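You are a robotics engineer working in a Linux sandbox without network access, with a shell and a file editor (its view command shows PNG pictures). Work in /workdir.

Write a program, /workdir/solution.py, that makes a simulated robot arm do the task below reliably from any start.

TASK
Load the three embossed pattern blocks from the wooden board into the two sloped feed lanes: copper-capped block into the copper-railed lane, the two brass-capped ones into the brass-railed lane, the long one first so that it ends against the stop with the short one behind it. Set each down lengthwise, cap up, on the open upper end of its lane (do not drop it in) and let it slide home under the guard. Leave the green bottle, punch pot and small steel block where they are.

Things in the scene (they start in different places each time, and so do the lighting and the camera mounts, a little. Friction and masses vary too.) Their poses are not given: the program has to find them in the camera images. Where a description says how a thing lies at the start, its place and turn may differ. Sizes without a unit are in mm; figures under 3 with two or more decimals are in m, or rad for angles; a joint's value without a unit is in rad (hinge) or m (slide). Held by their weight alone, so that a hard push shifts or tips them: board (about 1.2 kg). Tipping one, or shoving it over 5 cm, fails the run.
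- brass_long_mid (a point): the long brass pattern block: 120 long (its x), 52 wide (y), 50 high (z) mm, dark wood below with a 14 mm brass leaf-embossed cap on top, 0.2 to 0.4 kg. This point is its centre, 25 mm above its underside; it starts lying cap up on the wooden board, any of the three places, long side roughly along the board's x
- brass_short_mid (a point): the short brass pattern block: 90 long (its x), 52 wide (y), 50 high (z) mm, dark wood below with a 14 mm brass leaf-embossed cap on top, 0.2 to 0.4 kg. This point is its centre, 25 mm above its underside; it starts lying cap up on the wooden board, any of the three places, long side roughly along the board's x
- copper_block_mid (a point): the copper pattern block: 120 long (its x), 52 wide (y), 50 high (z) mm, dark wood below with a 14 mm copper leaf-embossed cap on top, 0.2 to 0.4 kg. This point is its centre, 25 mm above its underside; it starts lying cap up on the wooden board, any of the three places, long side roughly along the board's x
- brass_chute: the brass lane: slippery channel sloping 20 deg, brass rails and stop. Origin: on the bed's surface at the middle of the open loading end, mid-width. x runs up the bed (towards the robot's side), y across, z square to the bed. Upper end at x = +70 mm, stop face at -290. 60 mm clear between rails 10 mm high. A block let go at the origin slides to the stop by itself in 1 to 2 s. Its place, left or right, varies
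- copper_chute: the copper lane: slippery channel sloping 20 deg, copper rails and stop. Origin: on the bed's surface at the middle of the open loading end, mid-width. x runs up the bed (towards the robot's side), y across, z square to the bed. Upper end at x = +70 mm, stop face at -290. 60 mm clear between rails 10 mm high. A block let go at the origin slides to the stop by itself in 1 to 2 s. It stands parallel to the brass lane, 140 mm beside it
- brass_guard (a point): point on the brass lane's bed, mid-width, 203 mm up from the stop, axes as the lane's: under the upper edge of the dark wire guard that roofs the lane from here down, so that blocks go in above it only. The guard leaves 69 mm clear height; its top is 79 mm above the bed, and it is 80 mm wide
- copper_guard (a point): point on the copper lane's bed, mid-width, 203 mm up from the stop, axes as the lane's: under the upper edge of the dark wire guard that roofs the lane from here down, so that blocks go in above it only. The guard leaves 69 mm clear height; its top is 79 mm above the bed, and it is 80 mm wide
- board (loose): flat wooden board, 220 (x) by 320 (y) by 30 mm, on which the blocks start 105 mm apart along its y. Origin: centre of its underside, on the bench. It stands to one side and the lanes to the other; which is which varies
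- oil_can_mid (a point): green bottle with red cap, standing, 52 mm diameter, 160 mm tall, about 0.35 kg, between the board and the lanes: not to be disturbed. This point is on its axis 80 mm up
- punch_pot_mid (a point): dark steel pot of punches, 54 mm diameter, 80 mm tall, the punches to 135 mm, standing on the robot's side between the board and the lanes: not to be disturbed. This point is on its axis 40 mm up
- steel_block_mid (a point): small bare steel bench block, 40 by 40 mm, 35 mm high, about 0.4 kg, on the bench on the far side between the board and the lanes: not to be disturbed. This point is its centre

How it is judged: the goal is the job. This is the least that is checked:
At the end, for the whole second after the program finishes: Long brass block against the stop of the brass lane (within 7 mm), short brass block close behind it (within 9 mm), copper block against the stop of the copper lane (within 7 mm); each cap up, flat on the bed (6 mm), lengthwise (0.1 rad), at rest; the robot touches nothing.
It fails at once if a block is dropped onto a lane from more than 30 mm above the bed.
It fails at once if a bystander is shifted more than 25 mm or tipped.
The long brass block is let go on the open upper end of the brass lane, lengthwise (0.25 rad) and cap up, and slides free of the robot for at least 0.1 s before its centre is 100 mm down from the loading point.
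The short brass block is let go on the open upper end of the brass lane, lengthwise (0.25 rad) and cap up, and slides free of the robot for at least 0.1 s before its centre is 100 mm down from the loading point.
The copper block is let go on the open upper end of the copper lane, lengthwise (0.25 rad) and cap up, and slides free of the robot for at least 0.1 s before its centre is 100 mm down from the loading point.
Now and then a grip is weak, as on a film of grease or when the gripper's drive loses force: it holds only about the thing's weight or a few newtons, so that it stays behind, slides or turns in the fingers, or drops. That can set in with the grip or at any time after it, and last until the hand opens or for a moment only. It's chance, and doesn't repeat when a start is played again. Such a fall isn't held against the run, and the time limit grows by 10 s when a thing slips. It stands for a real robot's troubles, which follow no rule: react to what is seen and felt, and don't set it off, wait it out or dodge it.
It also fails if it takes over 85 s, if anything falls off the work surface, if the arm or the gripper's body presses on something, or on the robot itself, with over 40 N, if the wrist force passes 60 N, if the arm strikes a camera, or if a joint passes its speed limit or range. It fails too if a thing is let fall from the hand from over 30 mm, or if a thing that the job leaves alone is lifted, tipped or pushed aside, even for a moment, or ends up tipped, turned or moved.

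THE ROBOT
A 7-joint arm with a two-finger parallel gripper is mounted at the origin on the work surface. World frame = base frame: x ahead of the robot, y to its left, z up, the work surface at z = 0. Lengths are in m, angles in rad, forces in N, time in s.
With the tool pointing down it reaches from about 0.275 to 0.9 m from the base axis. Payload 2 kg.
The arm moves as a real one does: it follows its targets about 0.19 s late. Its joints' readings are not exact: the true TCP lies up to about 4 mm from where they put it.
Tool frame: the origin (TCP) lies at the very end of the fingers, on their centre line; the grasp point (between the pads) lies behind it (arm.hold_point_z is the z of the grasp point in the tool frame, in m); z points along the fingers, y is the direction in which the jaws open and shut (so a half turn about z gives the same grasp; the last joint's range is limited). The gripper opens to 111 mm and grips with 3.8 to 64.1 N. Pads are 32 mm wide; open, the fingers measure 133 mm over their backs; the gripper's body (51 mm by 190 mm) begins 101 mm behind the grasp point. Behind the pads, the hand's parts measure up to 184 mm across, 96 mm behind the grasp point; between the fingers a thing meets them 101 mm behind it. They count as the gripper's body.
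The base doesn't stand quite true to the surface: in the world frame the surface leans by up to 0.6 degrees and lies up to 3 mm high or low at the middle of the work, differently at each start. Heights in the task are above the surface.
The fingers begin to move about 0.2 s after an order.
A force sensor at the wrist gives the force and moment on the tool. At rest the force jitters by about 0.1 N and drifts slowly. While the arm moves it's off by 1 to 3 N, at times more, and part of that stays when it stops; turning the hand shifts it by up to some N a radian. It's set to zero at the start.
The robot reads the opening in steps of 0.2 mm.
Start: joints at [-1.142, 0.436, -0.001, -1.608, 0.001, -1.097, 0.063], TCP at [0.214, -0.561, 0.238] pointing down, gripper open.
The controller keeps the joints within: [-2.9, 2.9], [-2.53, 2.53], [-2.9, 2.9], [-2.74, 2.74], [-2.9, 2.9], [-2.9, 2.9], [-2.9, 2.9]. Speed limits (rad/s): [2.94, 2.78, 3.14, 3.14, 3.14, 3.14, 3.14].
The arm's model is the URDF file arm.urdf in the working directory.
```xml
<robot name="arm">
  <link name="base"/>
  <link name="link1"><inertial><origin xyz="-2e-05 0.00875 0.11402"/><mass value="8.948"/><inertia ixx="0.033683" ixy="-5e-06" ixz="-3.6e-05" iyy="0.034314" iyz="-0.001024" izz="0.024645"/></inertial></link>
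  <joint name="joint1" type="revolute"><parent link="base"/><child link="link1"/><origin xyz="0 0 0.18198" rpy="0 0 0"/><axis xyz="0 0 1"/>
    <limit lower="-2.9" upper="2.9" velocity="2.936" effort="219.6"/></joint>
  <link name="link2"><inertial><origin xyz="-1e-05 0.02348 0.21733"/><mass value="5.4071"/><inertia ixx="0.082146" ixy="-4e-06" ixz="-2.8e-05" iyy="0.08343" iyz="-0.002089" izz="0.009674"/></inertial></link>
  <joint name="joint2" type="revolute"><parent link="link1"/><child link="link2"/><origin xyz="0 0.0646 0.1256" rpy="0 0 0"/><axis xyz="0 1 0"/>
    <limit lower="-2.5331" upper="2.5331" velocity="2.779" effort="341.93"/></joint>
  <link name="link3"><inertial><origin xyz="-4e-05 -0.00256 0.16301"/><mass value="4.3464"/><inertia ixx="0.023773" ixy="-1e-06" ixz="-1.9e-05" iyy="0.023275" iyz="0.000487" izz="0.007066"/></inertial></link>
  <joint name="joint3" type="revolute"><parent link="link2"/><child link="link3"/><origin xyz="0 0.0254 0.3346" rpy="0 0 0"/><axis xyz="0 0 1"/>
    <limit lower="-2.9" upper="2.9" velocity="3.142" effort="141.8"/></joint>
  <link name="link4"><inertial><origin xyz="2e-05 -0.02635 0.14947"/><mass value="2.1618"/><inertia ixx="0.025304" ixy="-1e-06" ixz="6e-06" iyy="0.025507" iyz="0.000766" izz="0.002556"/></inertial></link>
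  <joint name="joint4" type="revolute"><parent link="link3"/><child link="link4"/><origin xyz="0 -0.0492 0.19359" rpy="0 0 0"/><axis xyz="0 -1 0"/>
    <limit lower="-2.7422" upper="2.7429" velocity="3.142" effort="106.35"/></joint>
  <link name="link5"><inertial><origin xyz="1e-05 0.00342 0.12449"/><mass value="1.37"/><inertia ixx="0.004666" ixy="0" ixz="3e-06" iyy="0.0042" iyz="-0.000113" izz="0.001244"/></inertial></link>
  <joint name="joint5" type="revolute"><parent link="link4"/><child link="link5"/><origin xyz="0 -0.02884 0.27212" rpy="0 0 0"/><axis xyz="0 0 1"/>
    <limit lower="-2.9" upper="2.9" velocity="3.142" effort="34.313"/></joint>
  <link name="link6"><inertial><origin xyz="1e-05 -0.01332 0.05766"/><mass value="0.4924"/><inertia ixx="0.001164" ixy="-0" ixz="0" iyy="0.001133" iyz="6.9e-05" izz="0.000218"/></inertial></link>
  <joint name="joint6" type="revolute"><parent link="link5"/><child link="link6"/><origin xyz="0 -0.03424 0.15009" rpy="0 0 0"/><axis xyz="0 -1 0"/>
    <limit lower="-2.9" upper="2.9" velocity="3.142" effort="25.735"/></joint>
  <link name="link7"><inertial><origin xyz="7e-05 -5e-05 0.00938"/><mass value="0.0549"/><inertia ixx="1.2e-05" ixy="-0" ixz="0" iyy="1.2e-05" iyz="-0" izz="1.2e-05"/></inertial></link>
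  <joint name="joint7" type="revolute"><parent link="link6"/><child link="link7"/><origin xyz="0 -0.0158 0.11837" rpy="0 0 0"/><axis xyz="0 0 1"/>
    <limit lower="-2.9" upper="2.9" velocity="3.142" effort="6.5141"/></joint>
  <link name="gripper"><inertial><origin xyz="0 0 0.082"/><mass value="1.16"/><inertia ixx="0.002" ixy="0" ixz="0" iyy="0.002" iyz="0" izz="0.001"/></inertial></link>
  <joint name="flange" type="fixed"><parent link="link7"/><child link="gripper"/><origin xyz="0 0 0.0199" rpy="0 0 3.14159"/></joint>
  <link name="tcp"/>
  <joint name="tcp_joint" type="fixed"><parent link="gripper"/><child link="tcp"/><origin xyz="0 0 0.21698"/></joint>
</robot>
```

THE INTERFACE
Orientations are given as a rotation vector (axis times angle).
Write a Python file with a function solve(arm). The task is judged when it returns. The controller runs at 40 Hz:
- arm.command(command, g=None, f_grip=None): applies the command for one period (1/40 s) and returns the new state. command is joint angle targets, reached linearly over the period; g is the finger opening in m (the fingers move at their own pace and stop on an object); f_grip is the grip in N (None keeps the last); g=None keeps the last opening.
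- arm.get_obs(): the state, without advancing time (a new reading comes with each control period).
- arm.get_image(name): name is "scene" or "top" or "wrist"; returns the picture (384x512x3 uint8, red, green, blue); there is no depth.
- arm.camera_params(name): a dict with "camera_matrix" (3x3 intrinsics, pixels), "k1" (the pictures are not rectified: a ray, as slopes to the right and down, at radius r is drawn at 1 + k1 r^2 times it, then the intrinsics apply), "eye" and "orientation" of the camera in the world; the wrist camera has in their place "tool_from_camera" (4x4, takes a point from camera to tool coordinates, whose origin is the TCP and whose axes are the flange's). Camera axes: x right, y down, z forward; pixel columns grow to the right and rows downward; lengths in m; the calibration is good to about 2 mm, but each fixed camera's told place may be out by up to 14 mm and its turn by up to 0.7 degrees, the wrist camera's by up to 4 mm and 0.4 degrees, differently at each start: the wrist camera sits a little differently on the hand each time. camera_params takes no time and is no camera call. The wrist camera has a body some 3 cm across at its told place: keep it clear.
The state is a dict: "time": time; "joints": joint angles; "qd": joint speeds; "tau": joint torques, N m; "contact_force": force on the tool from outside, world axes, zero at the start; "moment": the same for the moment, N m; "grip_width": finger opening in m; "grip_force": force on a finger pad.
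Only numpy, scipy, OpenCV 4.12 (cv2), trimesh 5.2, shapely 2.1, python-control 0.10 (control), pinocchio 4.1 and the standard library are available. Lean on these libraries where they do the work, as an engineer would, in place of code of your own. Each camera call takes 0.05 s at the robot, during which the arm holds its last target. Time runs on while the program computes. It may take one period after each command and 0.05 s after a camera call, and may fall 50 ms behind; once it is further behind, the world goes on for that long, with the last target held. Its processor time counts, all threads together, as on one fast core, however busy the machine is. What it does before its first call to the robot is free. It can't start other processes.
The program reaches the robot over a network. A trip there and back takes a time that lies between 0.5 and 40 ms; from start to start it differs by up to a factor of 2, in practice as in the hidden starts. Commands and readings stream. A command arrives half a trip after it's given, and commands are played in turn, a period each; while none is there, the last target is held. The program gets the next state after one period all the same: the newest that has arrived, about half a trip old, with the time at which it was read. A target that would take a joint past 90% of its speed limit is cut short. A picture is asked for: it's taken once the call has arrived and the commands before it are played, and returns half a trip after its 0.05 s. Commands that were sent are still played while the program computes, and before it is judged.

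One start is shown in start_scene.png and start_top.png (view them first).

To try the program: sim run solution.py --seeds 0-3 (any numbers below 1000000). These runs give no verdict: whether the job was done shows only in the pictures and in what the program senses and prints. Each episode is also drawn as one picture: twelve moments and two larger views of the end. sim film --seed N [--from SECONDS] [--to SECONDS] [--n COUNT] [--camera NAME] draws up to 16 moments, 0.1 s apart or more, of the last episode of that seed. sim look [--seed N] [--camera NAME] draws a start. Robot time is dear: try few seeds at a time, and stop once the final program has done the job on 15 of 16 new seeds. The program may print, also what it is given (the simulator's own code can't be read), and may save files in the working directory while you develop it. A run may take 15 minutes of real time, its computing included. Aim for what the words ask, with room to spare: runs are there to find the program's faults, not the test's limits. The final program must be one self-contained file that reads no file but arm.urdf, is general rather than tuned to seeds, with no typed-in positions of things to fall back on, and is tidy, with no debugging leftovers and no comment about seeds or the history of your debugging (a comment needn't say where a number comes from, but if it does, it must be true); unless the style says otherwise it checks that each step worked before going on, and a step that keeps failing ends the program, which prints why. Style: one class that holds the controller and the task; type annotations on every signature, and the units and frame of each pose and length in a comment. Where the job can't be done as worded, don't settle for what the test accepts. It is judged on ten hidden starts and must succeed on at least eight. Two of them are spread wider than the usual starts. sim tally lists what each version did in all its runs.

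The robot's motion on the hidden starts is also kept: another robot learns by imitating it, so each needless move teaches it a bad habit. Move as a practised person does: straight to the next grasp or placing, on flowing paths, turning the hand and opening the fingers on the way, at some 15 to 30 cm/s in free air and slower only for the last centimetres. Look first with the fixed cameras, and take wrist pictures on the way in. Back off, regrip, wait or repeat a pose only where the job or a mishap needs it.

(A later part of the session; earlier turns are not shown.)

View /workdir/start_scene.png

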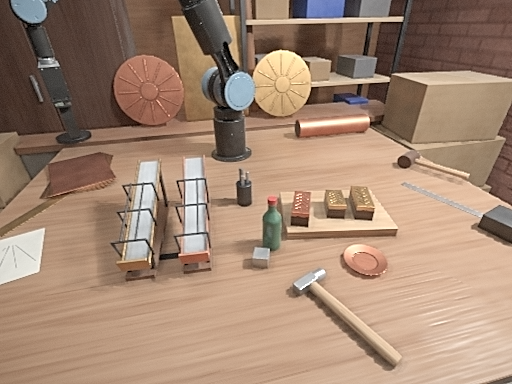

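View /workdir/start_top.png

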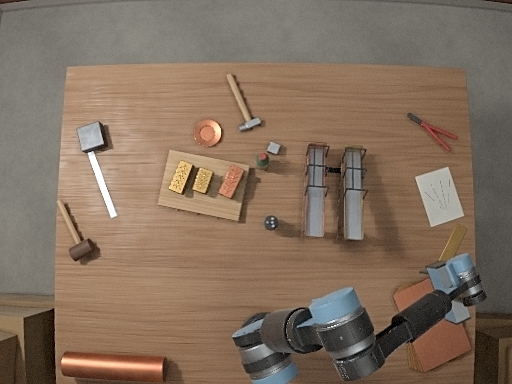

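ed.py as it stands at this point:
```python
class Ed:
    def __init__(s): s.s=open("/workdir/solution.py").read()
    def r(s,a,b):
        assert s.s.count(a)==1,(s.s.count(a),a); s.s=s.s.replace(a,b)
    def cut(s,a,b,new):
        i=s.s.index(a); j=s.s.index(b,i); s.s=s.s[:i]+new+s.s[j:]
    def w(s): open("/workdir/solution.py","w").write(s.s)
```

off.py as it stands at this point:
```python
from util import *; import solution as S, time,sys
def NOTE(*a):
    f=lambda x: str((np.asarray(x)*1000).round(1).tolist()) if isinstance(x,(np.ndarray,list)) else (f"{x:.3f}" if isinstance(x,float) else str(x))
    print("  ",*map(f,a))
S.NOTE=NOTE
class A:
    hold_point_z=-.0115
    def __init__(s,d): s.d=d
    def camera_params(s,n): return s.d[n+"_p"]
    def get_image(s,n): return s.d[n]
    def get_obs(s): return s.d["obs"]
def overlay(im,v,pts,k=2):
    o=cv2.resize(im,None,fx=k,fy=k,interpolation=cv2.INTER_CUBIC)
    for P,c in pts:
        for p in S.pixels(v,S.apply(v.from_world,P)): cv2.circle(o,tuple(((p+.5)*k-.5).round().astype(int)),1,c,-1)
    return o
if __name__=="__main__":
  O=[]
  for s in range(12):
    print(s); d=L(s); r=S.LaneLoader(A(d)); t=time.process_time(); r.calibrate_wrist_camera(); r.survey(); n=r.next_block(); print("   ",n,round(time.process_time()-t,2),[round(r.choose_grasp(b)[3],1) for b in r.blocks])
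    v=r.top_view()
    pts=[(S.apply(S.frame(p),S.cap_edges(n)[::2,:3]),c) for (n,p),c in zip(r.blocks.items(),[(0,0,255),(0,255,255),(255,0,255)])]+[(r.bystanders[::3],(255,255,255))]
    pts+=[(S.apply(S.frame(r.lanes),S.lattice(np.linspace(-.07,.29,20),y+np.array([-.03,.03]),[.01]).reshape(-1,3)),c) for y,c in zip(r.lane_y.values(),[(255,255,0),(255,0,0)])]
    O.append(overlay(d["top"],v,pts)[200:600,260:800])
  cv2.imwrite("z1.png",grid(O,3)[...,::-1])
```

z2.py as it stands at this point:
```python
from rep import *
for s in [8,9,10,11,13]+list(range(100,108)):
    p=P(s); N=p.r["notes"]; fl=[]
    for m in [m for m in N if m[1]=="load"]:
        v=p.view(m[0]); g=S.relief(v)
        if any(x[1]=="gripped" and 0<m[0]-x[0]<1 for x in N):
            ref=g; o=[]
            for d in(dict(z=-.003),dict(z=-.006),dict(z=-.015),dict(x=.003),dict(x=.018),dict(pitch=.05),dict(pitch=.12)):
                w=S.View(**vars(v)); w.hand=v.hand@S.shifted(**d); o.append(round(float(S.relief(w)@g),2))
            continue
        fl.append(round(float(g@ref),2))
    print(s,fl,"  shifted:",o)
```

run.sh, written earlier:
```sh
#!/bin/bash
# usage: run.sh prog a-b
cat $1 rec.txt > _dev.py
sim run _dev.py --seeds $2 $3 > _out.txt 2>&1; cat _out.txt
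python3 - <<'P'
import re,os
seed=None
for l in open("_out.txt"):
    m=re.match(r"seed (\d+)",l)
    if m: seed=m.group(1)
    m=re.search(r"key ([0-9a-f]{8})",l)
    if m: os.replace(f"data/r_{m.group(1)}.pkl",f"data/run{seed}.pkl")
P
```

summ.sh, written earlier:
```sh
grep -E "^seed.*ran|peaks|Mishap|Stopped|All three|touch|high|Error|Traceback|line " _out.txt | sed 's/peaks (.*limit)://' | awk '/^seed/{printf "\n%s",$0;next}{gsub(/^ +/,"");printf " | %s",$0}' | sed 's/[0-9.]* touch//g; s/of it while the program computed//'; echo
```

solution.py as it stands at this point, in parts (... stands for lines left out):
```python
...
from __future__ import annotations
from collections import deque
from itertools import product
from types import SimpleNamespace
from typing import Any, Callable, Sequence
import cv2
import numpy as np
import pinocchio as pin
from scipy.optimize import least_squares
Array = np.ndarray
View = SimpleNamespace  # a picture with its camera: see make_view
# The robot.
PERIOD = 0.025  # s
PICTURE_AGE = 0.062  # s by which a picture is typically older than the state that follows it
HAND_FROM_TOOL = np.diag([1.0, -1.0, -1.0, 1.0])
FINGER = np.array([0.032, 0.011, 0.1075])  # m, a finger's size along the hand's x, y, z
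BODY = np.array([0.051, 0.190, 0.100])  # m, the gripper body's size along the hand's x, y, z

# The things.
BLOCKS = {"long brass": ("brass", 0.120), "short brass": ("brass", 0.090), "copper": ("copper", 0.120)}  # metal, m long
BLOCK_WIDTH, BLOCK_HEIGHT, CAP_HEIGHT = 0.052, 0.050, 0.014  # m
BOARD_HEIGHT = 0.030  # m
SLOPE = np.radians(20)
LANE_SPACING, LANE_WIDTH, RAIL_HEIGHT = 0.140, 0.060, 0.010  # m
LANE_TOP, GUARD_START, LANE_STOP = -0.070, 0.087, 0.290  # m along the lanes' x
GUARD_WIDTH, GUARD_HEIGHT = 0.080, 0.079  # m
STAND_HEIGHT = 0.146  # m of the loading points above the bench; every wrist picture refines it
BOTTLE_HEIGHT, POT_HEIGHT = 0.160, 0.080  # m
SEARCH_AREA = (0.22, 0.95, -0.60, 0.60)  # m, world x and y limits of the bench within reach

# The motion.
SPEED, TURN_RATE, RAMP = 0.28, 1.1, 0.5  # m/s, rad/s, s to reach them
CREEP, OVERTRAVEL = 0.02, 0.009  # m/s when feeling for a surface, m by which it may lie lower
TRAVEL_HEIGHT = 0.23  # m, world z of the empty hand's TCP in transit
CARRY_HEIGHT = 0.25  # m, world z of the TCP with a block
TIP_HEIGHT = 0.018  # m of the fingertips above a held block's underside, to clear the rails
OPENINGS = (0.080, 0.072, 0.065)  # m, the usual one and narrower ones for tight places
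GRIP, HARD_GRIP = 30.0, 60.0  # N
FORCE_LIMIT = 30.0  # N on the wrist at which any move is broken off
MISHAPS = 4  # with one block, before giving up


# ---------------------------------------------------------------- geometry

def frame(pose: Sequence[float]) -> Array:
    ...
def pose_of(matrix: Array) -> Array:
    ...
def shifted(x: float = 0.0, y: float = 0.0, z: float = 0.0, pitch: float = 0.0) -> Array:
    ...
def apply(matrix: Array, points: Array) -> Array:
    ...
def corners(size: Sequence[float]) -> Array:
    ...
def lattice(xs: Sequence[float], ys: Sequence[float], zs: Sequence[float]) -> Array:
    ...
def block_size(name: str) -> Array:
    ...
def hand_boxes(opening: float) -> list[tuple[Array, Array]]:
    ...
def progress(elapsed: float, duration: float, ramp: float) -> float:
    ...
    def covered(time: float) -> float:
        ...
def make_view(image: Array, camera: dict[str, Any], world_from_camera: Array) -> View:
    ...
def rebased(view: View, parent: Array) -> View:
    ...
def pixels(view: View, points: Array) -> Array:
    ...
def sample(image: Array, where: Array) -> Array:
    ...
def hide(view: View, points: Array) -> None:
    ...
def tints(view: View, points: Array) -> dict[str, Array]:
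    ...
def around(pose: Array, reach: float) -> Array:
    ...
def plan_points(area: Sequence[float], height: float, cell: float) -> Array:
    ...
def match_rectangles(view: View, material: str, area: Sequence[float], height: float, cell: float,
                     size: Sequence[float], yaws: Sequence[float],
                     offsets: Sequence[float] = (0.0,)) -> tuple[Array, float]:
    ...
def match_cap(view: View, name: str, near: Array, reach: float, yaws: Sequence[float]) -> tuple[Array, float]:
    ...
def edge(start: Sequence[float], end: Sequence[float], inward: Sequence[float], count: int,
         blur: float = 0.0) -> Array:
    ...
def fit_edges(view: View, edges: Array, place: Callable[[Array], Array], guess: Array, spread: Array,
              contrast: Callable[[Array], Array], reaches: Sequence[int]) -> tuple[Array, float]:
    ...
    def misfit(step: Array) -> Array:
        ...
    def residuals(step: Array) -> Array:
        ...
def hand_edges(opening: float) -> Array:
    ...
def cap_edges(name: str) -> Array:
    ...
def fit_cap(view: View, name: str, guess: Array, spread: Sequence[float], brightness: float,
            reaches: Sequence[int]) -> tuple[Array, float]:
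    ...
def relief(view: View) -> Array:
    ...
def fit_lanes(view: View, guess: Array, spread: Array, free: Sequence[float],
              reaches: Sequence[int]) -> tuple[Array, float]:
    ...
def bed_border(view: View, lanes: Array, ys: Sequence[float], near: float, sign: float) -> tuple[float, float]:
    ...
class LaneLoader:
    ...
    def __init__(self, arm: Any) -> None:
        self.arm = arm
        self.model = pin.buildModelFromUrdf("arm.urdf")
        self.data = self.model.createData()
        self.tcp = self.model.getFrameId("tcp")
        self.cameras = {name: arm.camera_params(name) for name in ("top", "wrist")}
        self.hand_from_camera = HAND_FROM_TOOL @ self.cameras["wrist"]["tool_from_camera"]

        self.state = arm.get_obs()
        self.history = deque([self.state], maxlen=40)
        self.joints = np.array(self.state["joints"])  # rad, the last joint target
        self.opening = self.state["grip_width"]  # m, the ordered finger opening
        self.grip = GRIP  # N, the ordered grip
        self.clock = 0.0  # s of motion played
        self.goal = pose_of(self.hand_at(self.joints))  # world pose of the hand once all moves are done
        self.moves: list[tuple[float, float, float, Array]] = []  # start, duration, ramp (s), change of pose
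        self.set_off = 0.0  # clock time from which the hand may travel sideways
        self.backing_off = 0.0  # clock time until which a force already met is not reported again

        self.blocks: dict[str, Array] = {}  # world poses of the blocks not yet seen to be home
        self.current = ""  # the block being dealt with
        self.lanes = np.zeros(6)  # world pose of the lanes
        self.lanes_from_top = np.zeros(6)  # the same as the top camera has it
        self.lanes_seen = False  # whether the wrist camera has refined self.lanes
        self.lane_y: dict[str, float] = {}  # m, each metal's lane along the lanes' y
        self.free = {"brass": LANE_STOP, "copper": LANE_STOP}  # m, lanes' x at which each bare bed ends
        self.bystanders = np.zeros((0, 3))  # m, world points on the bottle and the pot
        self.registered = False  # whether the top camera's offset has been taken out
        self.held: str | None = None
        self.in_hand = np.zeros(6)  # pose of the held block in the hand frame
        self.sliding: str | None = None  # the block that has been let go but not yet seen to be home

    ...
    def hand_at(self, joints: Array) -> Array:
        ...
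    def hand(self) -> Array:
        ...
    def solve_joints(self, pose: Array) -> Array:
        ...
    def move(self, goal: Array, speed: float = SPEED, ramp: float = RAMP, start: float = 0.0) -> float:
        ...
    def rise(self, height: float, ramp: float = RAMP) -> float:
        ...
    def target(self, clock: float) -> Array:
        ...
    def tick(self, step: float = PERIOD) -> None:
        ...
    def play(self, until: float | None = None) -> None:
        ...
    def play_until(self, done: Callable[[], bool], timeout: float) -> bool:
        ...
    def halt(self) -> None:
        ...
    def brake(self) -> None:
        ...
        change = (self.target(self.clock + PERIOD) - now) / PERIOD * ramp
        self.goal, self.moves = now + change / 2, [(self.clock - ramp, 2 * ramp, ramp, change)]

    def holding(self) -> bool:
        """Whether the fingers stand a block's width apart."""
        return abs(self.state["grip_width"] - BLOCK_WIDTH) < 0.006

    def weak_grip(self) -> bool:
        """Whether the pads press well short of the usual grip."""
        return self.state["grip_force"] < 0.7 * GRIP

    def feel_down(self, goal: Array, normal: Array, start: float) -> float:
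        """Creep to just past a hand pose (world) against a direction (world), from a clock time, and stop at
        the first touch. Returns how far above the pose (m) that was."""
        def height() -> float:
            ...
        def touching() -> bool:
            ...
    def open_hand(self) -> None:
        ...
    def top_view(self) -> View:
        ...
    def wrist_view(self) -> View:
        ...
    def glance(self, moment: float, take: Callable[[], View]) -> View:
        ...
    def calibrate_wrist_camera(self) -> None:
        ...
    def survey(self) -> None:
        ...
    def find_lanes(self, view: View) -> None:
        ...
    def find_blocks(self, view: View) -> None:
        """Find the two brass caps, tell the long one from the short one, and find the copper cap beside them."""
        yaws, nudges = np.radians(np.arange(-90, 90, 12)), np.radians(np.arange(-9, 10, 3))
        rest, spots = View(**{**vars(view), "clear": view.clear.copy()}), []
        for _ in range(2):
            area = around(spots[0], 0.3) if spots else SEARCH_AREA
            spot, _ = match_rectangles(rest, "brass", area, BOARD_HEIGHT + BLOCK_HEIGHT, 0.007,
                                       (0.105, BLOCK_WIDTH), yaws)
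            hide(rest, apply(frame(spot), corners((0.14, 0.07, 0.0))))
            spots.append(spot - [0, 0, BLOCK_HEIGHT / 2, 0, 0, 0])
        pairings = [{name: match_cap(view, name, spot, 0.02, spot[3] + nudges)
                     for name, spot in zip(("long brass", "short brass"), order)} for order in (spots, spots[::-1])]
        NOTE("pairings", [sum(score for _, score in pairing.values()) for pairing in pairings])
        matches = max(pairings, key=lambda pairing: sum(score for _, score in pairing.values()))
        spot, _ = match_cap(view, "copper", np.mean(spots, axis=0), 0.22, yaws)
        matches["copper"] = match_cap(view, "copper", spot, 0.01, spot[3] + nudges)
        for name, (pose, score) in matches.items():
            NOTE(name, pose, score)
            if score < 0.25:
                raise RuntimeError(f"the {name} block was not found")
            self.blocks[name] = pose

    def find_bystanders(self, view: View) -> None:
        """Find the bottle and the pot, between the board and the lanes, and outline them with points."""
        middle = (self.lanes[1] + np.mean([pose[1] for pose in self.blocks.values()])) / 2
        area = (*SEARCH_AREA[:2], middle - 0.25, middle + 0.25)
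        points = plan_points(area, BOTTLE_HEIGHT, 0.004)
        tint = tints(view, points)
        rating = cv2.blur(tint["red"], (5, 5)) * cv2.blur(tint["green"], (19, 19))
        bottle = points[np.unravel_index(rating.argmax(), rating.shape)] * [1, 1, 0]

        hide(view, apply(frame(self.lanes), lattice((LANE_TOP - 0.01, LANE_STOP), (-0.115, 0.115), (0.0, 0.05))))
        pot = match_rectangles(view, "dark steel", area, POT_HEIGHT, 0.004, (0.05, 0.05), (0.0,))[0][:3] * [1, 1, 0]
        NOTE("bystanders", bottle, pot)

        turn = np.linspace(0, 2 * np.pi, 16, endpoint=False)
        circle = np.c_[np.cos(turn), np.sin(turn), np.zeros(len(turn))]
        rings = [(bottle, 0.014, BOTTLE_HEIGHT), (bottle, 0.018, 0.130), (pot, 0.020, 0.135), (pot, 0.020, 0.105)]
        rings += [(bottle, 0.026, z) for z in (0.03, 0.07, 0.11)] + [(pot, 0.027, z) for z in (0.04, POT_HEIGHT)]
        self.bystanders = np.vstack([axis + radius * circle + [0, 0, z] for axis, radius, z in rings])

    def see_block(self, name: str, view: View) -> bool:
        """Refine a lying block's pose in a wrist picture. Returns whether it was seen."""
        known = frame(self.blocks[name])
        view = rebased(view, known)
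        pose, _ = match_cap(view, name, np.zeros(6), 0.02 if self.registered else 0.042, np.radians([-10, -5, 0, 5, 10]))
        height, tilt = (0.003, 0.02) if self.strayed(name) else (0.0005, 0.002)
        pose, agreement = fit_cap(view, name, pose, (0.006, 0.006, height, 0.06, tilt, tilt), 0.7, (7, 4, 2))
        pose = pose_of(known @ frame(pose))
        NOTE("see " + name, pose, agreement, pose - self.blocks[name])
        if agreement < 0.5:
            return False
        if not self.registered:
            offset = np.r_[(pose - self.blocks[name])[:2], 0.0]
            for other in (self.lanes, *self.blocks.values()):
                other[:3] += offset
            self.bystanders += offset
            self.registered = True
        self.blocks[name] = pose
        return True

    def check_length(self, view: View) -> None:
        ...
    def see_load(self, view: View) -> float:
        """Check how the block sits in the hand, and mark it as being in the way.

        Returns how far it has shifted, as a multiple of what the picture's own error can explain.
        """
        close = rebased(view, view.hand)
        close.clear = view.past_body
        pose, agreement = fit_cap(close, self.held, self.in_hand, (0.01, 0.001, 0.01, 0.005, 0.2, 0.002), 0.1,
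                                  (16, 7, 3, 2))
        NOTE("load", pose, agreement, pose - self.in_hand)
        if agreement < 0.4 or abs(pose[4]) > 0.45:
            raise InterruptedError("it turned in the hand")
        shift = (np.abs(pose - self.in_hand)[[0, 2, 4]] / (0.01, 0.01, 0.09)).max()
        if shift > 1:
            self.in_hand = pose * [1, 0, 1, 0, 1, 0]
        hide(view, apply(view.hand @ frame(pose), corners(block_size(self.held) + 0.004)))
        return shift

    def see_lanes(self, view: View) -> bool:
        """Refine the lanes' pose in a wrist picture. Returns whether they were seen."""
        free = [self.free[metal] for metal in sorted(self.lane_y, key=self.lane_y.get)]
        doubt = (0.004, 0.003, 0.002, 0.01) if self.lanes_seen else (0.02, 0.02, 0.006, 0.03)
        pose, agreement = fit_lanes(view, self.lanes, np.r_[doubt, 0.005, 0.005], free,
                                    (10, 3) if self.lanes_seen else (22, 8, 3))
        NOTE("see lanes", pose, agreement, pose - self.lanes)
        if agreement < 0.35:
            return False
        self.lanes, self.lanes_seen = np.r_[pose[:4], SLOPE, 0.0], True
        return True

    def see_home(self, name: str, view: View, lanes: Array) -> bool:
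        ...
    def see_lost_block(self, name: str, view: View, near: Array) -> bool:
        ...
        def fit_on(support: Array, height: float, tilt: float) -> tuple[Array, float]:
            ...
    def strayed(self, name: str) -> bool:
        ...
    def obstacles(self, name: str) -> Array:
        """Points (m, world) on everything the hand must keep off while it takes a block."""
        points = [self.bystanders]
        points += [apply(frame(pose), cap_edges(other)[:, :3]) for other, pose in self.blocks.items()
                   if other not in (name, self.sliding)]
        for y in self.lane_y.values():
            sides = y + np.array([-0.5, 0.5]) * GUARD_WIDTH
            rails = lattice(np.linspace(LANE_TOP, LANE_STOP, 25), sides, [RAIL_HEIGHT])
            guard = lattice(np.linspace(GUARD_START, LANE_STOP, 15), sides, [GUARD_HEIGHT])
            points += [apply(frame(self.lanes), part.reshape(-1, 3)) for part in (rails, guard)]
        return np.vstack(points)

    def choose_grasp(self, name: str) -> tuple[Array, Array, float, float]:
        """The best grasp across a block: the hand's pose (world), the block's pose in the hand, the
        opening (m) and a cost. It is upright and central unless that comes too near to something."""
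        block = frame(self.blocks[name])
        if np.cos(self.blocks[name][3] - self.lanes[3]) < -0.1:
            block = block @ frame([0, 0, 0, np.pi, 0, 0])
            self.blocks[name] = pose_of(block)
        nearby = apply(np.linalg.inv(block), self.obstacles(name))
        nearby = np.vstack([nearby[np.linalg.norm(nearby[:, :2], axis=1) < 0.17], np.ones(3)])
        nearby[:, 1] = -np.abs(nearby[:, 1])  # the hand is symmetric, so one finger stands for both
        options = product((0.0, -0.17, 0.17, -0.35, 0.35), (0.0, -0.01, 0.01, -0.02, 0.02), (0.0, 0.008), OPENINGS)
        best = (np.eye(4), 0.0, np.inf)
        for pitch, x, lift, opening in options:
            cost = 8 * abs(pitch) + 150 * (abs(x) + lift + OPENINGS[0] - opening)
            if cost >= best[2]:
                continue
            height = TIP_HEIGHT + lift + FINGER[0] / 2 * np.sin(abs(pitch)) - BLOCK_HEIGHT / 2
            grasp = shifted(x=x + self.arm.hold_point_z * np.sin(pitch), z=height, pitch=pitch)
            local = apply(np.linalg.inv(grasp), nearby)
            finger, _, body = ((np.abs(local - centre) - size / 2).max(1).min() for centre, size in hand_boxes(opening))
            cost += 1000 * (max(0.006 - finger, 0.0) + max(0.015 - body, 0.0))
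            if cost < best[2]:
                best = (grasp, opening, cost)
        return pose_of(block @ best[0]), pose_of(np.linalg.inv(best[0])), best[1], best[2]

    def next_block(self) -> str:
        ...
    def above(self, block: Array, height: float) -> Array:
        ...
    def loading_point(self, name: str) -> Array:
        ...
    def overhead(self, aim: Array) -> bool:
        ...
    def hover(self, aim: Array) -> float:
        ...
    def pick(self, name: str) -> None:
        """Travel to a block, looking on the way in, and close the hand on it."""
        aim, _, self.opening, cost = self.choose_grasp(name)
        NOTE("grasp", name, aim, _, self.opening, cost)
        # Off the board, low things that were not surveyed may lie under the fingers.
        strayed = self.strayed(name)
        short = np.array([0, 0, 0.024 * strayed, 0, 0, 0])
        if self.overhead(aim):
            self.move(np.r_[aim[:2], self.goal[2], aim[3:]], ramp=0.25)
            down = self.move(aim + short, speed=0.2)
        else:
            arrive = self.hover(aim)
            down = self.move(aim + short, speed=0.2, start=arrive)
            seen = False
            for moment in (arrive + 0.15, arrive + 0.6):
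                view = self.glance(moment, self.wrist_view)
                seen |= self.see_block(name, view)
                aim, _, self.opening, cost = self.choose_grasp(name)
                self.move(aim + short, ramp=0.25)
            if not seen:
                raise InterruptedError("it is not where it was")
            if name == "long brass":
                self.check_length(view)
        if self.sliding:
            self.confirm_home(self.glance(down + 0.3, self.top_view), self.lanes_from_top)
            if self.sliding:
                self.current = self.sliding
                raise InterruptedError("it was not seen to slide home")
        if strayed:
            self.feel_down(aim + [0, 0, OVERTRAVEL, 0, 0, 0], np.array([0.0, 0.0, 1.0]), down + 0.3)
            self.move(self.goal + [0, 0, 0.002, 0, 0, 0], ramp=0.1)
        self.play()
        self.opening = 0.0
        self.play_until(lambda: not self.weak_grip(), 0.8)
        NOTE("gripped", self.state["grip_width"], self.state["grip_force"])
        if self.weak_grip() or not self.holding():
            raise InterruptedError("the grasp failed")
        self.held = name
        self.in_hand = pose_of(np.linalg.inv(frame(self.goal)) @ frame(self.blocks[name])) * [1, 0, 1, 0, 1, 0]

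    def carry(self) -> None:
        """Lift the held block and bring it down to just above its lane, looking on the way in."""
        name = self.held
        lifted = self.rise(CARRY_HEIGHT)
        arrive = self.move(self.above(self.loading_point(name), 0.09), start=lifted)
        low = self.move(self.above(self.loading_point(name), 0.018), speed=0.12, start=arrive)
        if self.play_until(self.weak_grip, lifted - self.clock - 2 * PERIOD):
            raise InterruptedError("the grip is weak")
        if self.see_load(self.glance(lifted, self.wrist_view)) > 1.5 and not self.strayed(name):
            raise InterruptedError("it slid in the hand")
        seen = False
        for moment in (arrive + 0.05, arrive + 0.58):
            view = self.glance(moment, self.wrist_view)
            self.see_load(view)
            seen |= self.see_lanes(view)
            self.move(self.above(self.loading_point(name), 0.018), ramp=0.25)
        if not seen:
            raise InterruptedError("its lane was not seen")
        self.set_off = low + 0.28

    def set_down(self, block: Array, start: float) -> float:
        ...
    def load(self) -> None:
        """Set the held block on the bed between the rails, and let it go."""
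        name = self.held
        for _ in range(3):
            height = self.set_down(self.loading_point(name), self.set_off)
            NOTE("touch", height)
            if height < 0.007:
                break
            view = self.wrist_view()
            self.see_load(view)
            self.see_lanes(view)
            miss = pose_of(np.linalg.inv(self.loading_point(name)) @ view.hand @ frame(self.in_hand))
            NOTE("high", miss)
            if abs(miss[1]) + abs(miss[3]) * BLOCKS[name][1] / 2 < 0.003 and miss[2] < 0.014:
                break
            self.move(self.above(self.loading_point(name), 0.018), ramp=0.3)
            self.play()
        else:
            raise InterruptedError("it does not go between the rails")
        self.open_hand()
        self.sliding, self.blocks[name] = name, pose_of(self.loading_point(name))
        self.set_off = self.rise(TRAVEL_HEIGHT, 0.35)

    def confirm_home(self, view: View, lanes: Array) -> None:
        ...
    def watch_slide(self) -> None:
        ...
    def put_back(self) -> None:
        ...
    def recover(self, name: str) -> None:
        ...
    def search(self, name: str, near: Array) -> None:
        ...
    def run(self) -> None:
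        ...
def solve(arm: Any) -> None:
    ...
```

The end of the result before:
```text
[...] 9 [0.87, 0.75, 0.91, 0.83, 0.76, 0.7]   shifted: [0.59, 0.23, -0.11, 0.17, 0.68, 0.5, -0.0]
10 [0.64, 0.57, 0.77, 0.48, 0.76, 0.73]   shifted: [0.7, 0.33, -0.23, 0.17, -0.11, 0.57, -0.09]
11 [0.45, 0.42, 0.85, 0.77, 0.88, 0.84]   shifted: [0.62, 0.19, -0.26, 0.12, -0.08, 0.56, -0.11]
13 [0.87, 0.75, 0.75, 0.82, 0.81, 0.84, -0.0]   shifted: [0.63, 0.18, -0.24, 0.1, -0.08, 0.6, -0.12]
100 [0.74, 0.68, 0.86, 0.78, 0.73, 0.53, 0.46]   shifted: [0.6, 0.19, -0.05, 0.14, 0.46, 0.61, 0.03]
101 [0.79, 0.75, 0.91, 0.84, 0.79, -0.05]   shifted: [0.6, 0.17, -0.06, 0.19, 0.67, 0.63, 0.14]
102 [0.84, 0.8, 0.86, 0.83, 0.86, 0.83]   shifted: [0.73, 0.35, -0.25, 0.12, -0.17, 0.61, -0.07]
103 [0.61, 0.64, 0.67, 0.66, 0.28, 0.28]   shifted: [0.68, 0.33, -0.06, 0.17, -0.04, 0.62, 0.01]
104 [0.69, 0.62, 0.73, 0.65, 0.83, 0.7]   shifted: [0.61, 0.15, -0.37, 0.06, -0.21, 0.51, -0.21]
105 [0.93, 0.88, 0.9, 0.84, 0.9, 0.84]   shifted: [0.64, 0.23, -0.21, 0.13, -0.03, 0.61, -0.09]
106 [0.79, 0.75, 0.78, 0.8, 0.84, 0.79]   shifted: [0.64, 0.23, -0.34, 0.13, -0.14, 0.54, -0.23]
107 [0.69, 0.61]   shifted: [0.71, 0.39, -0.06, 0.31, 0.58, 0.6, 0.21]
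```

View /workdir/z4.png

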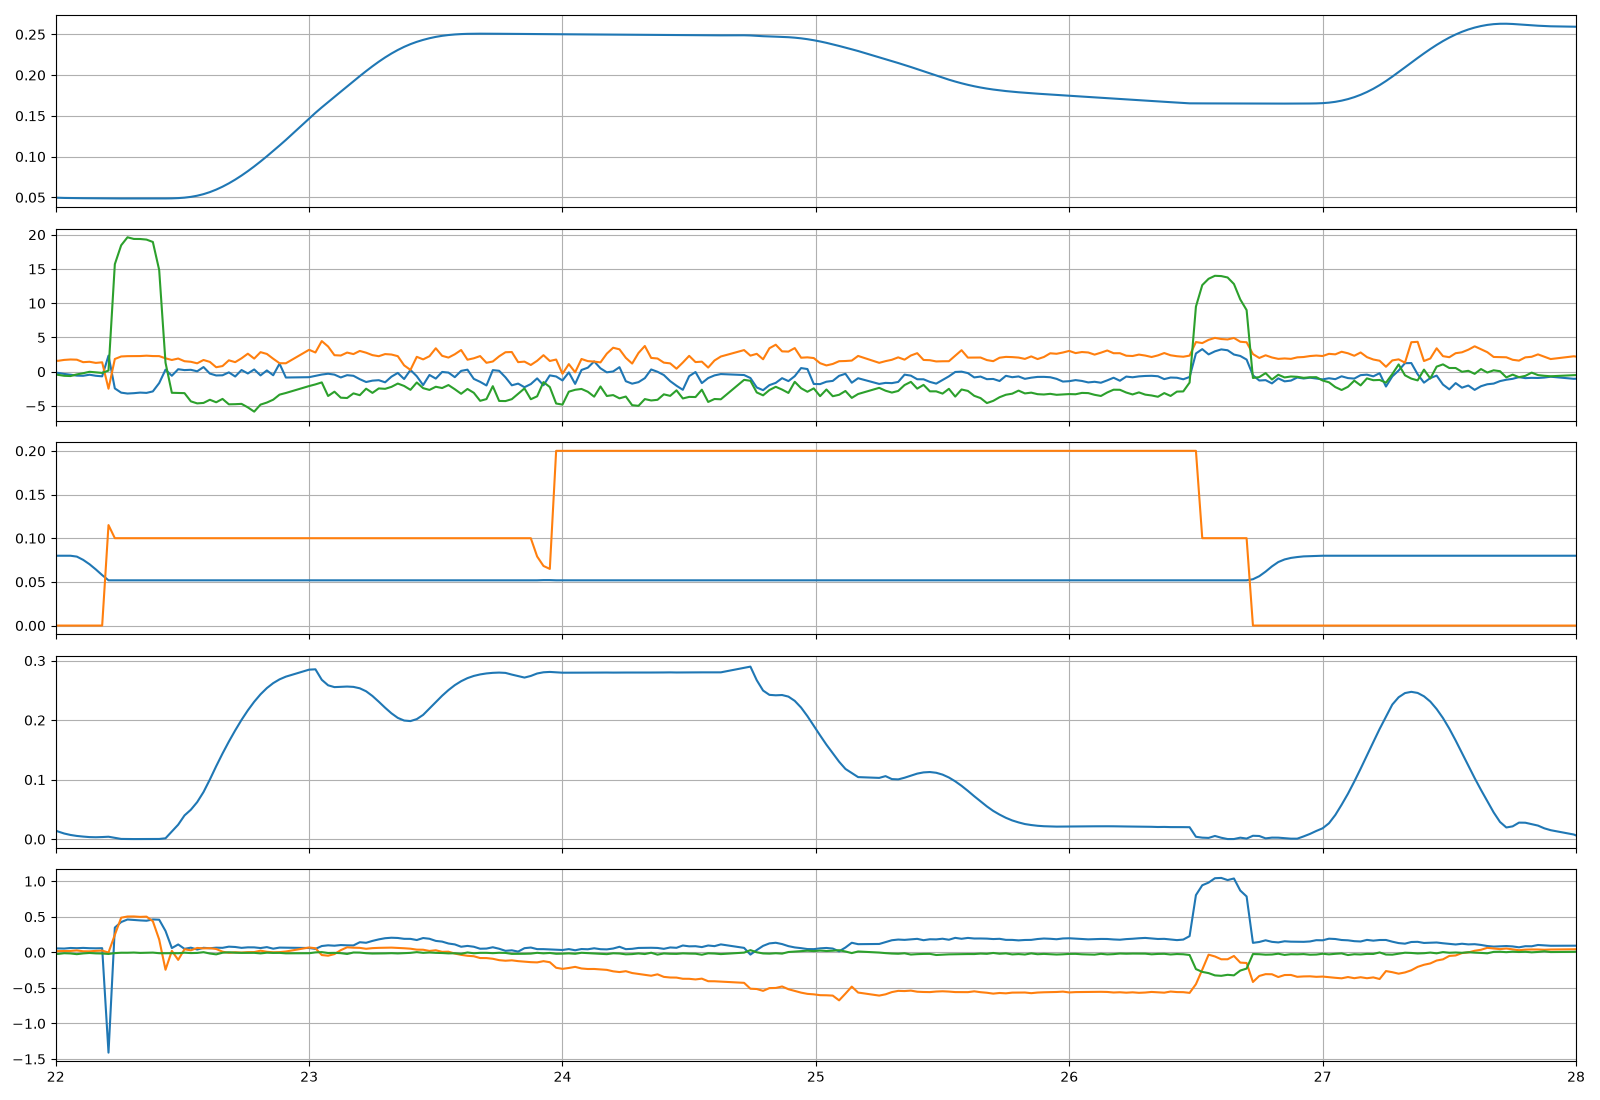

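```bash
cd /workdir; python3 - <<'E'
from ed import *; e=Ed()
e.cut('''        close = rebased(view, view.hand)''','''    def see_lanes(''','''        shift, pattern = 0.0, relief(view)
        NOTE("relief", float(pattern @ self.pattern))
        if pattern @ self.pattern < 0.45:
            close = rebased(view, view.hand)
            close.clear = view.past_body
            pose, agreement = fit_cap(close, self.held, self.in_hand, (0.01, 0.001, 0.01, 0.005, 0.2, 0.002), 0.1,
                                      (16, 7, 3, 2))
            NOTE("load", pose, agreement, pose - self.in_hand)
            if agreement < 0.4 or abs(pose[4]) > 0.45:
                raise InterruptedError("it turned in the hand")
            shift = (np.abs(pose - self.in_hand)[[0, 2, 4]] / (0.01, 0.008, 0.08)).max()
            if shift > 1:
                self.in_hand, self.pattern = pose * [1, 0, 1, 0, 1, 0], pattern
        hide(view, apply(view.hand @ frame(self.in_hand), corners(block_size(self.held) + [0.012, 0.004, 0.004])))
        return shift

''')
e.r('''        self.sliding: str | None''','''        self.pattern = np.zeros(0)  # its cap's relief as it looked in that pose
        self.sliding: str | None''')
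e.cut('''        if self.play_until(self.weak_grip''','''        seen = False
        for moment in (arrive + 0.05''','''        strayed = self.strayed(name)
        self.pattern = relief(self.glance(self.clock + 0.1, self.wrist_view)) * (not strayed)
        if self.play_until(lambda: self.weak_grip(6), lifted - self.clock - 2 * PERIOD):
            raise InterruptedError("the grip is weak")
        if self.see_load(self.glance(lifted, self.wrist_view)) > 1.7 and not strayed:
            raise InterruptedError("it slid in the hand")
''')
e.r("arrive + 0.58","arrive + 0.66")
e.r('''    def weak_grip(self) -> bool:
        """Whether the pads press well short of the usual grip."""
        return self.state["grip_force"] < 0.7 * GRIP''','''    def weak_grip(self, readings: int = 1) -> bool:
        """Whether the pads have pressed well short of the usual grip in the last readings."""
        return all(state["grip_force"] < 0.85 * GRIP for state in list(self.history)[-readings:])''')
e.r("FORCE_LIMIT = 30.0","FORCE_LIMIT = 38.0")
e.cut('''        if not self.registered:
            offset''','''        self.blocks[name] = pose
        return True''','''        # The top camera's error is much the same for everything nearby.
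        offset = np.r_[(pose - self.blocks[name])[:2], 0.0]
        for other in self.blocks.values():
            other[:3] += offset
        self.bystanders += offset
        if not self.lanes_seen:
            self.lanes[:3] += offset
        self.registered = True
''')
e.r("sides = y + np.array([-0.5, 0.5]) * GUARD_WIDTH\n            rails = lattice(np.linspace(LANE_TOP, LANE_STOP, 25), sides, [RAIL_HEIGHT])\n            guard = lattice(np.linspace(GUARD_START, LANE_STOP, 15), sides, [GUARD_HEIGHT])",
"sides = np.array([-0.5, 0.5])\n            rails = lattice(np.linspace(LANE_TOP, LANE_STOP, 25), y + sides * (LANE_WIDTH + 0.01), [RAIL_HEIGHT])\n            guard = lattice(np.linspace(GUARD_START, LANE_STOP, 15), y + sides * GUARD_WIDTH, [GUARD_HEIGHT])")
e.r("max(0.015 - body, 0.0))","max(0.012 - body, 0.0))")
e.r('''            local = apply(np.linalg.inv(grasp), nearby)
''','''            wrist = apply(block @ grasp, np.array([0.0, 0.0, WRIST_HEIGHT]))
            if pitch and not WRIST_RANGE[0] < np.hypot(*wrist[:2]) < WRIST_RANGE[1]:
                continue
            local = apply(np.linalg.inv(grasp), nearby)
''')
e.r('''
# The things.''','''WRIST_HEIGHT = 0.355  # m of the wrist joint along the hand's z
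WRIST_RANGE = (0.32, 0.85)  # m from the base axis within which the wrist has room to tilt the hand

# The things.''')
e.r("[(bottle, 0.014, BOTTLE_HEIGHT), (bottle, 0.018, 0.130)","[(bottle, 0.017, BOTTLE_HEIGHT), (bottle, 0.021, 0.130)")
e.r('''                seen |= self.see_block(name, view)
                aim, _, self.opening, cost = self.choose_grasp(name)
                self.move(aim + short, ramp=0.25)
''','''                if self.see_block(name, view) and not seen:
                    _, in_hand, self.opening, cost = self.choose_grasp(name)
                    NOTE("grasp", name, in_hand, self.opening, cost)
                    seen = True
                aim = pose_of(frame(self.blocks[name]) @ np.linalg.inv(frame(in_hand)))
                self.move(aim + short, ramp=0.25)
''')
e.r('''        aim, _, self.opening, cost = self.choose_grasp(name)
        NOTE("grasp", name, aim, _,''','''        aim, in_hand, self.opening, cost = self.choose_grasp(name)
        NOTE("grasp", name, aim, in_hand,''')
e.r('''        self.play()
        self.opening = 0.0''','''        self.play()
        self.play(self.clock + 2 * PERIOD)
        self.opening = 0.0''')
e.w()
E
sed -n '/def choose_grasp/,/def next_block/p' solution.py; ./run.sh solution.py 107-114 >/dev/null; bash summ.sh; grep -E "grasp|load|relief" _out.txt | grep -vE "7.0, 0.0, -0.0, 0.0\] 0.0800 0.0000|relief 0.[5-9]" | cut -c1-150
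```

```text
    def choose_grasp(self, name: str) -> tuple[Array, Array, float, float]:
        """The best grasp across a block: the hand's pose (world), the block's pose in the hand, the
        opening (m) and a cost. It is upright and central unless that comes too near to something."""
        block = frame(self.blocks[name])
        if np.cos(self.blocks[name][3] - self.lanes[3]) < -0.1:
            block = block @ frame([0, 0, 0, np.pi, 0, 0])
            self.blocks[name] = pose_of(block)
        nearby = apply(np.linalg.inv(block), self.obstacles(name))
        nearby = np.vstack([nearby[np.linalg.norm(nearby[:, :2], axis=1) < 0.17], np.ones(3)])
        nearby[:, 1] = -np.abs(nearby[:, 1])  # the hand is symmetric, so one finger stands for both
        options = product((0.0, -0.17, 0.17, -0.35, 0.35), (0.0, -0.01, 0.01, -0.02, 0.02), (0.0, 0.008), OPENINGS)
        best = (np.eye(4), 0.0, np.inf)
        for pitch, x, lift, opening in options:
            cost = 8 * abs(pitch) + 150 * (abs(x) + lift + OPENINGS[0] - opening)
            if cost >= best[2]:
                continue
            height = TIP_HEIGHT + lift + FINGER[0] / 2 * np.sin(abs(pitch)) - BLOCK_HEIGHT / 2
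            grasp = shifted(x=x + self.arm.hold_point_z * np.sin(pitch), z=height, pitch=pitch)
            wrist = apply(block @ grasp, np.array([0.0, 0.0, WRIST_HEIGHT]))
            if pitch and not WRIST_RANGE[0] < np.hypot(*wrist[:2]) < WRIST_RANGE[1]:
                continue
            local = apply(np.linalg.inv(grasp), nearby)
            finger, _, body = ((np.abs(local - centre) - size / 2).max(1).min() for centre, size in hand_boxes(opening))
            cost += 1000 * (max(0.006 - finger, 0.0) + max(0.012 - body, 0.0))
            if cost < best[2]:
                best = (grasp, opening, cost)
        return pose_of(block @ best[0]), pose_of(np.linalg.inv(best[0])), best[1], best[2]

    def next_block(self) -> str:

seed 107: ran (26.12 s, 0.05 s ) | {'wrist_N': 16.19, 'joint_speed': 0.33} |  -0.0012 |  0.0011 |  -0.0001 | All three blocks are home.
seed 108: ran (4.88 s, 0.05 s ) | {'wrist_N': 2.12, 'joint_speed': 0.59} | Mishap with the long brass block: it is not where it was | Stopped: the hand cannot reach [ 0.388 -0.747  0.231 -0.514  0.016  0.403]
seed 109: ran (32.39 s, 0.05 s ) | {'wrist_N': 13.84, 'joint_speed': 0.22} |  -0.0008 |  -0.0010 |  0.0001 | All three blocks are home.
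seed 110: ran (28.82 s, 0.05 s ) | {'wrist_N': 17.37, 'joint_speed': 0.47} |  -0.0001 |  -0.0049 |  -0.0050 | All three blocks are home.
seed 111: ran (1.42 s) | {'wrist_N': 0.04, 'joint_speed': 0.0} | Stopped: the copper block was not found
seed 112: ran (27.41 s, 0.05 s ) | {'wrist_N': 16.97, 'joint_speed': 0.33} |  -0.0000 |  0.0036 |  0.0032 | All three blocks are home.
seed 113: ran (28.6 s, 0.05 s ) | {'wrist_N': 15.67, 'joint_speed': 0.34} |  -0.0018 |  -0.0025 |  -0.0041 | All three blocks are home.
seed 114: ran (30.9 s, 0.05 s ) | {'wrist_N': 13.06, 'joint_speed': 0.33} |  0.0018 |  0.0017 |  0.0014 | All three blocks are home.
    10.00 grasp long brass [0.0, 0.0, 7.0, 0.0, -0.0, 0.0] 0.0800 1.9178
    7.98 relief 0.0737
    7.98 load [2.3, -0.8, 3.6, -1.5, 12.1, 0.1] 0.9038 [2.3, -0.8, -3.4, -1.5, 12.1, 0.1]
    9.61 grasp long brass [674.1, 21.7, 48.0, 418.9, -0.0, 0.0] [0.0, 0.0, 7.0, 0.0, -0.0, 0.0] 0.0800 0.4223
    11.12 grasp long brass [0.0, 0.0, -1.0, 0.0, -0.0, 0.0] 0.0800 1.2000
    6.48 relief 0.3816
    6.48 load [4.0, -0.7, 4.1, 1.1, 10.8, 0.0] 0.9000 [4.0, -0.7, -2.9, 1.1, 10.8, 0.0]
    7.09 relief 0.4047
    7.09 load [4.0, -0.8, 3.8, 2.7, 9.2, 0.1] 0.9000 [4.0, -0.8, -3.2, 2.7, 9.2, 0.1]
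    23.02 relief 0.4543
    17.70 grasp copper [601.3, -71.8, 53.5, -261.8, 350.0, 0.0] [3.2, 0.0, 2.8, 0.0, -350.0, -0.0] 0.0800 2.8000
    19.64 grasp copper [3.2, 0.0, 2.8, 0.0, -350.0, -0.0] 0.0800 2.8000
```

```bash
cd /workdir; awk '/^seed 108: ran/,/key/' _out.txt | cut -c1-150;awk '/^seed 111: ran/,/key/' _out.txt | cut -c1-150; cat > z2.py <<'E'
from off import *
O=[]
for s in(108,111):
    r=pickle.load(open(f"data/run{s}.pkl","rb")); im=r["ims"][1][1]; c=r["cams"]["top"]
    v=S.make_view(im,c,S.pin.SE3(S.pin.exp3(c["orientation"]),c["eye"]).homogeneous)
    P=S.plan_points((.22,1.,-.75,.75),.08,.0025)[::-1,::-1]; t=S.tints(v,P)
    O+=[S.sample(v.image,S.pixels(v,S.apply(v.from_world,P))),np.dstack([t["copper"],t["brass"],t["grey"]])*255]
cv2.imwrite("z3.png",cv2.resize(grid(O,2)[...,::-1].astype(np.uint8),None,fx=1.5,fy=1.5))
E
python3 z2.py
```

View /workdir/z3.png

```text
seed 108: ran (4.88 s, 0.05 s of it while the program computed)
  peaks (forces smoothed over 0.04 s; joint_speed as a share of its limit): {'wrist_N': 2.12, 'joint_speed': 0.59}
  printed:
    0.06 calib [0.2, -1.8, -2.3, -0.9, 0.5, -1.2] 1.0000
    0.12 lanes [525.4, 237.2, 146.0, -50.0, 349.1, -0.0] 0.7075 0.6312 [69.4000015258789, -145.3000030517578]
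    0.12 pairings [1073.8, 1189.2]
    0.17 long brass [373.0, -742.0, 55.0, -576.0, 0.0, 0.0] 0.6075
    0.17 short brass [537.0, -455.0, 55.0, -52.4, 0.0, 0.0] 0.5818
    0.17 copper [525.5, -379.5, 55.0, 1099.6, 0.0, 0.0] 0.2515
    0.17 bystanders [560.0, -10.1, 0.0] [380.0, -18.1, 0.0]
    0.17 grasp long brass [373.0, -742.0, 48.0, -576.0, 0.0, 0.0] [0.0, 0.0, 7.0, 0.0, -0.0, 0.0] 0.0800 0.0000
    1.26 see long brass [369.6, -746.6, 54.9, -414.4, 0.0, 0.1] 0.3026 [-3.4, -4.6, -0.1, 161.5, 0.0, 0.1]
    1.73 see long brass [383.2, -756.4, 55.0, -620.8, 0.0, 0.0] 0.2368 [10.2, -14.4, -0.0, -44.8, 0.0, 0.0]
    Mishap with the long brass block: it is not where it was
    1.73 MISHAP
    2.82 fit [381.5, -760.2, -31.8, -508.5, 0.0, 0.0] 0.4704 0.8158
    2.82 fit [383.6, -757.8, 24.7, -442.5, -0.0, 0.0] 0.4768 0.3684
    2.82 fit [378.0, -763.5, 207.7, -507.6, 339.3, -133.3] 0.2995 0.5652
    2.82 fit [387.5, -749.8, 21.5, -509.4, 17.0, 432.2] 0.4704 0.8289
    Stopped: the hand cannot reach [ 0.388 -0.747  0.231 -0.514  0.016  0.403]
    key c2e988e9
seed 111: ran (1.42 s)
  peaks (forces smoothed over 0.04 s; joint_speed as a share of its limit): {'wrist_N': 0.04, 'joint_speed': 0.0}
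  printed:
    0.06 calib [-1.0, -1.2, 0.9, 4.0, 0.2, -2.9] 0.9306
    0.12 lanes [373.2, 262.8, 146.0, 46.9, 349.1, -0.0] 0.7526 0.6312 [-125.4000015258789, 126.69999694824219]
    0.12 pairings [1211.5, 1342.9]
    0.12 long brass [368.0, -744.0, 55.0, -576.0, 0.0, 0.0] 0.7037
    0.12 short brass [553.0, -444.0, 55.0, 52.4, 0.0, 0.0] 0.6392
    0.12 copper [678.0, -393.0, 55.0, -1047.2, 0.0, 0.0] 0.2302
    Stopped: the copper block was not found
    key 2163b257
```

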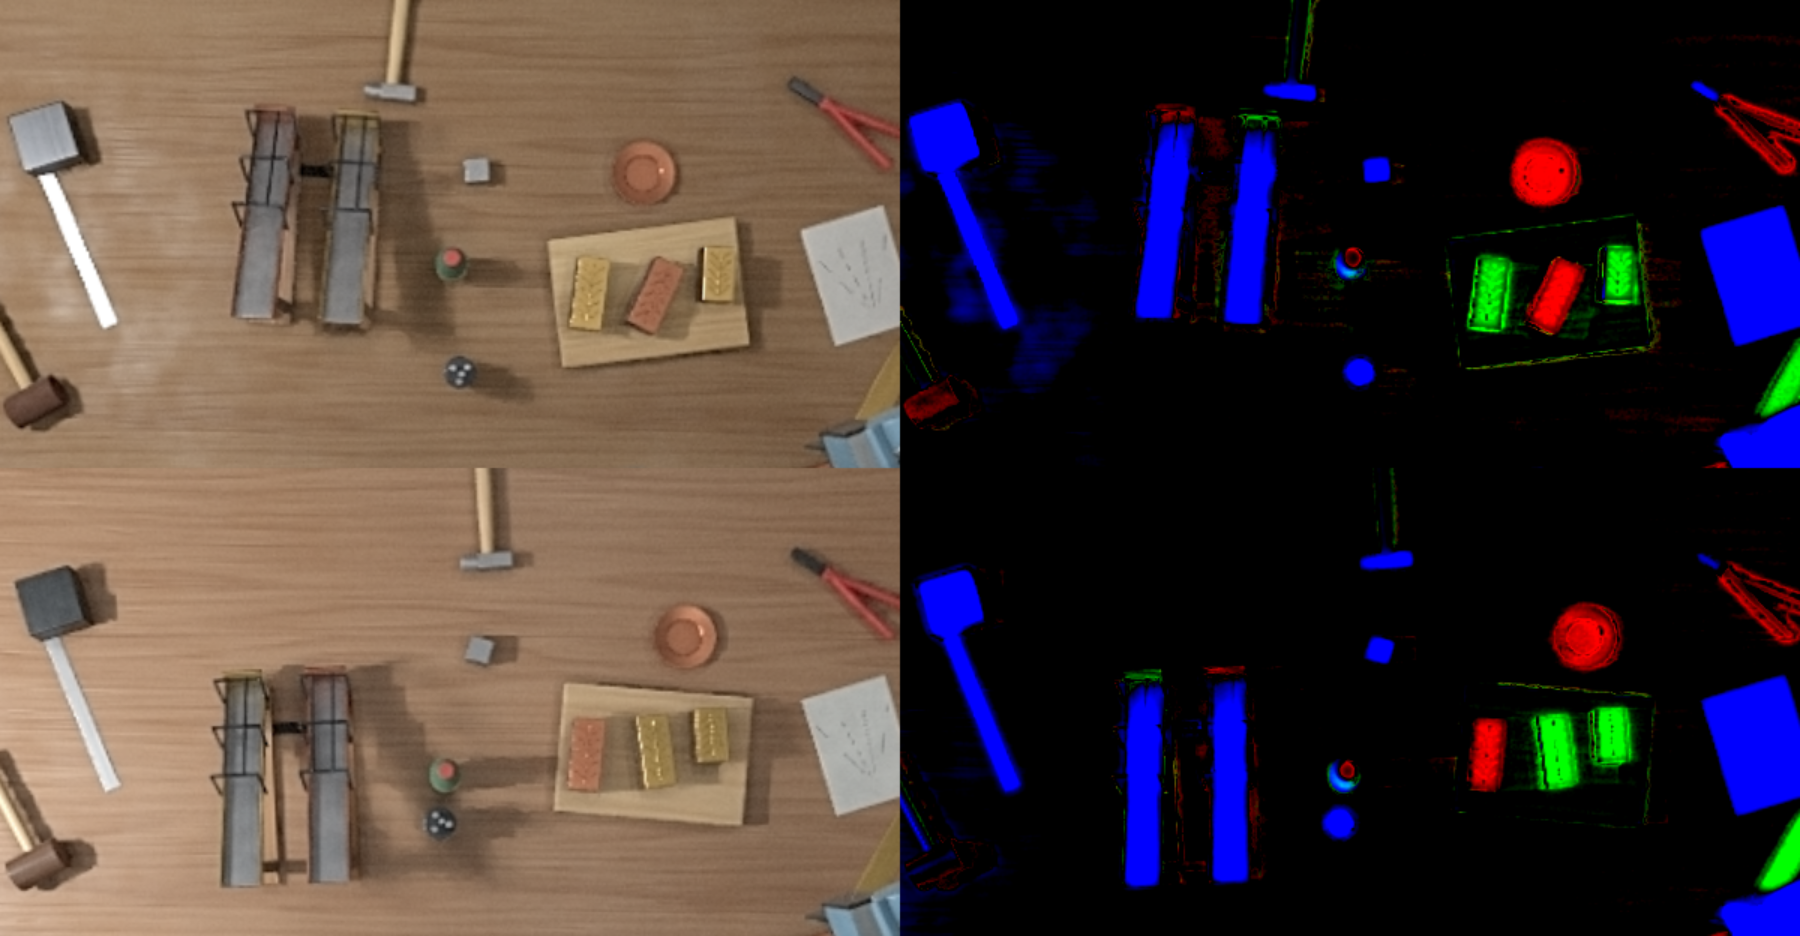

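```bash
cd /workdir; python3 - <<'E'
from ed import *; e=Ed()
e.r('''            area = around(spots[0], 0.3) if spots else SEARCH_AREA
''','''            area = around(spots[0], 0.25) if spots else SEARCH_AREA
            area = np.clip(area, np.repeat(SEARCH_AREA[::2], 2), np.repeat(SEARCH_AREA[1::2], 2))
''')
e.r("(0.22, 0.95, -0.60, 0.60)","(0.22, 0.95, -0.62, 0.62)")
e.w()
E
time (for s in $(seq 300 359); do sim look --seed $s --camera top >/dev/null; done); ls pics | grep look | head -3; python3 -c "
import cv2,glob; print(cv2.imread(sorted(glob.glob('pics/look_3*'))[0]).shape)"
```

```text
look_1.png
look_10.png
look_11.png
(384, 512, 3)

real	2m46.398s
user	0m2.960s
sys	0m1.038s
```

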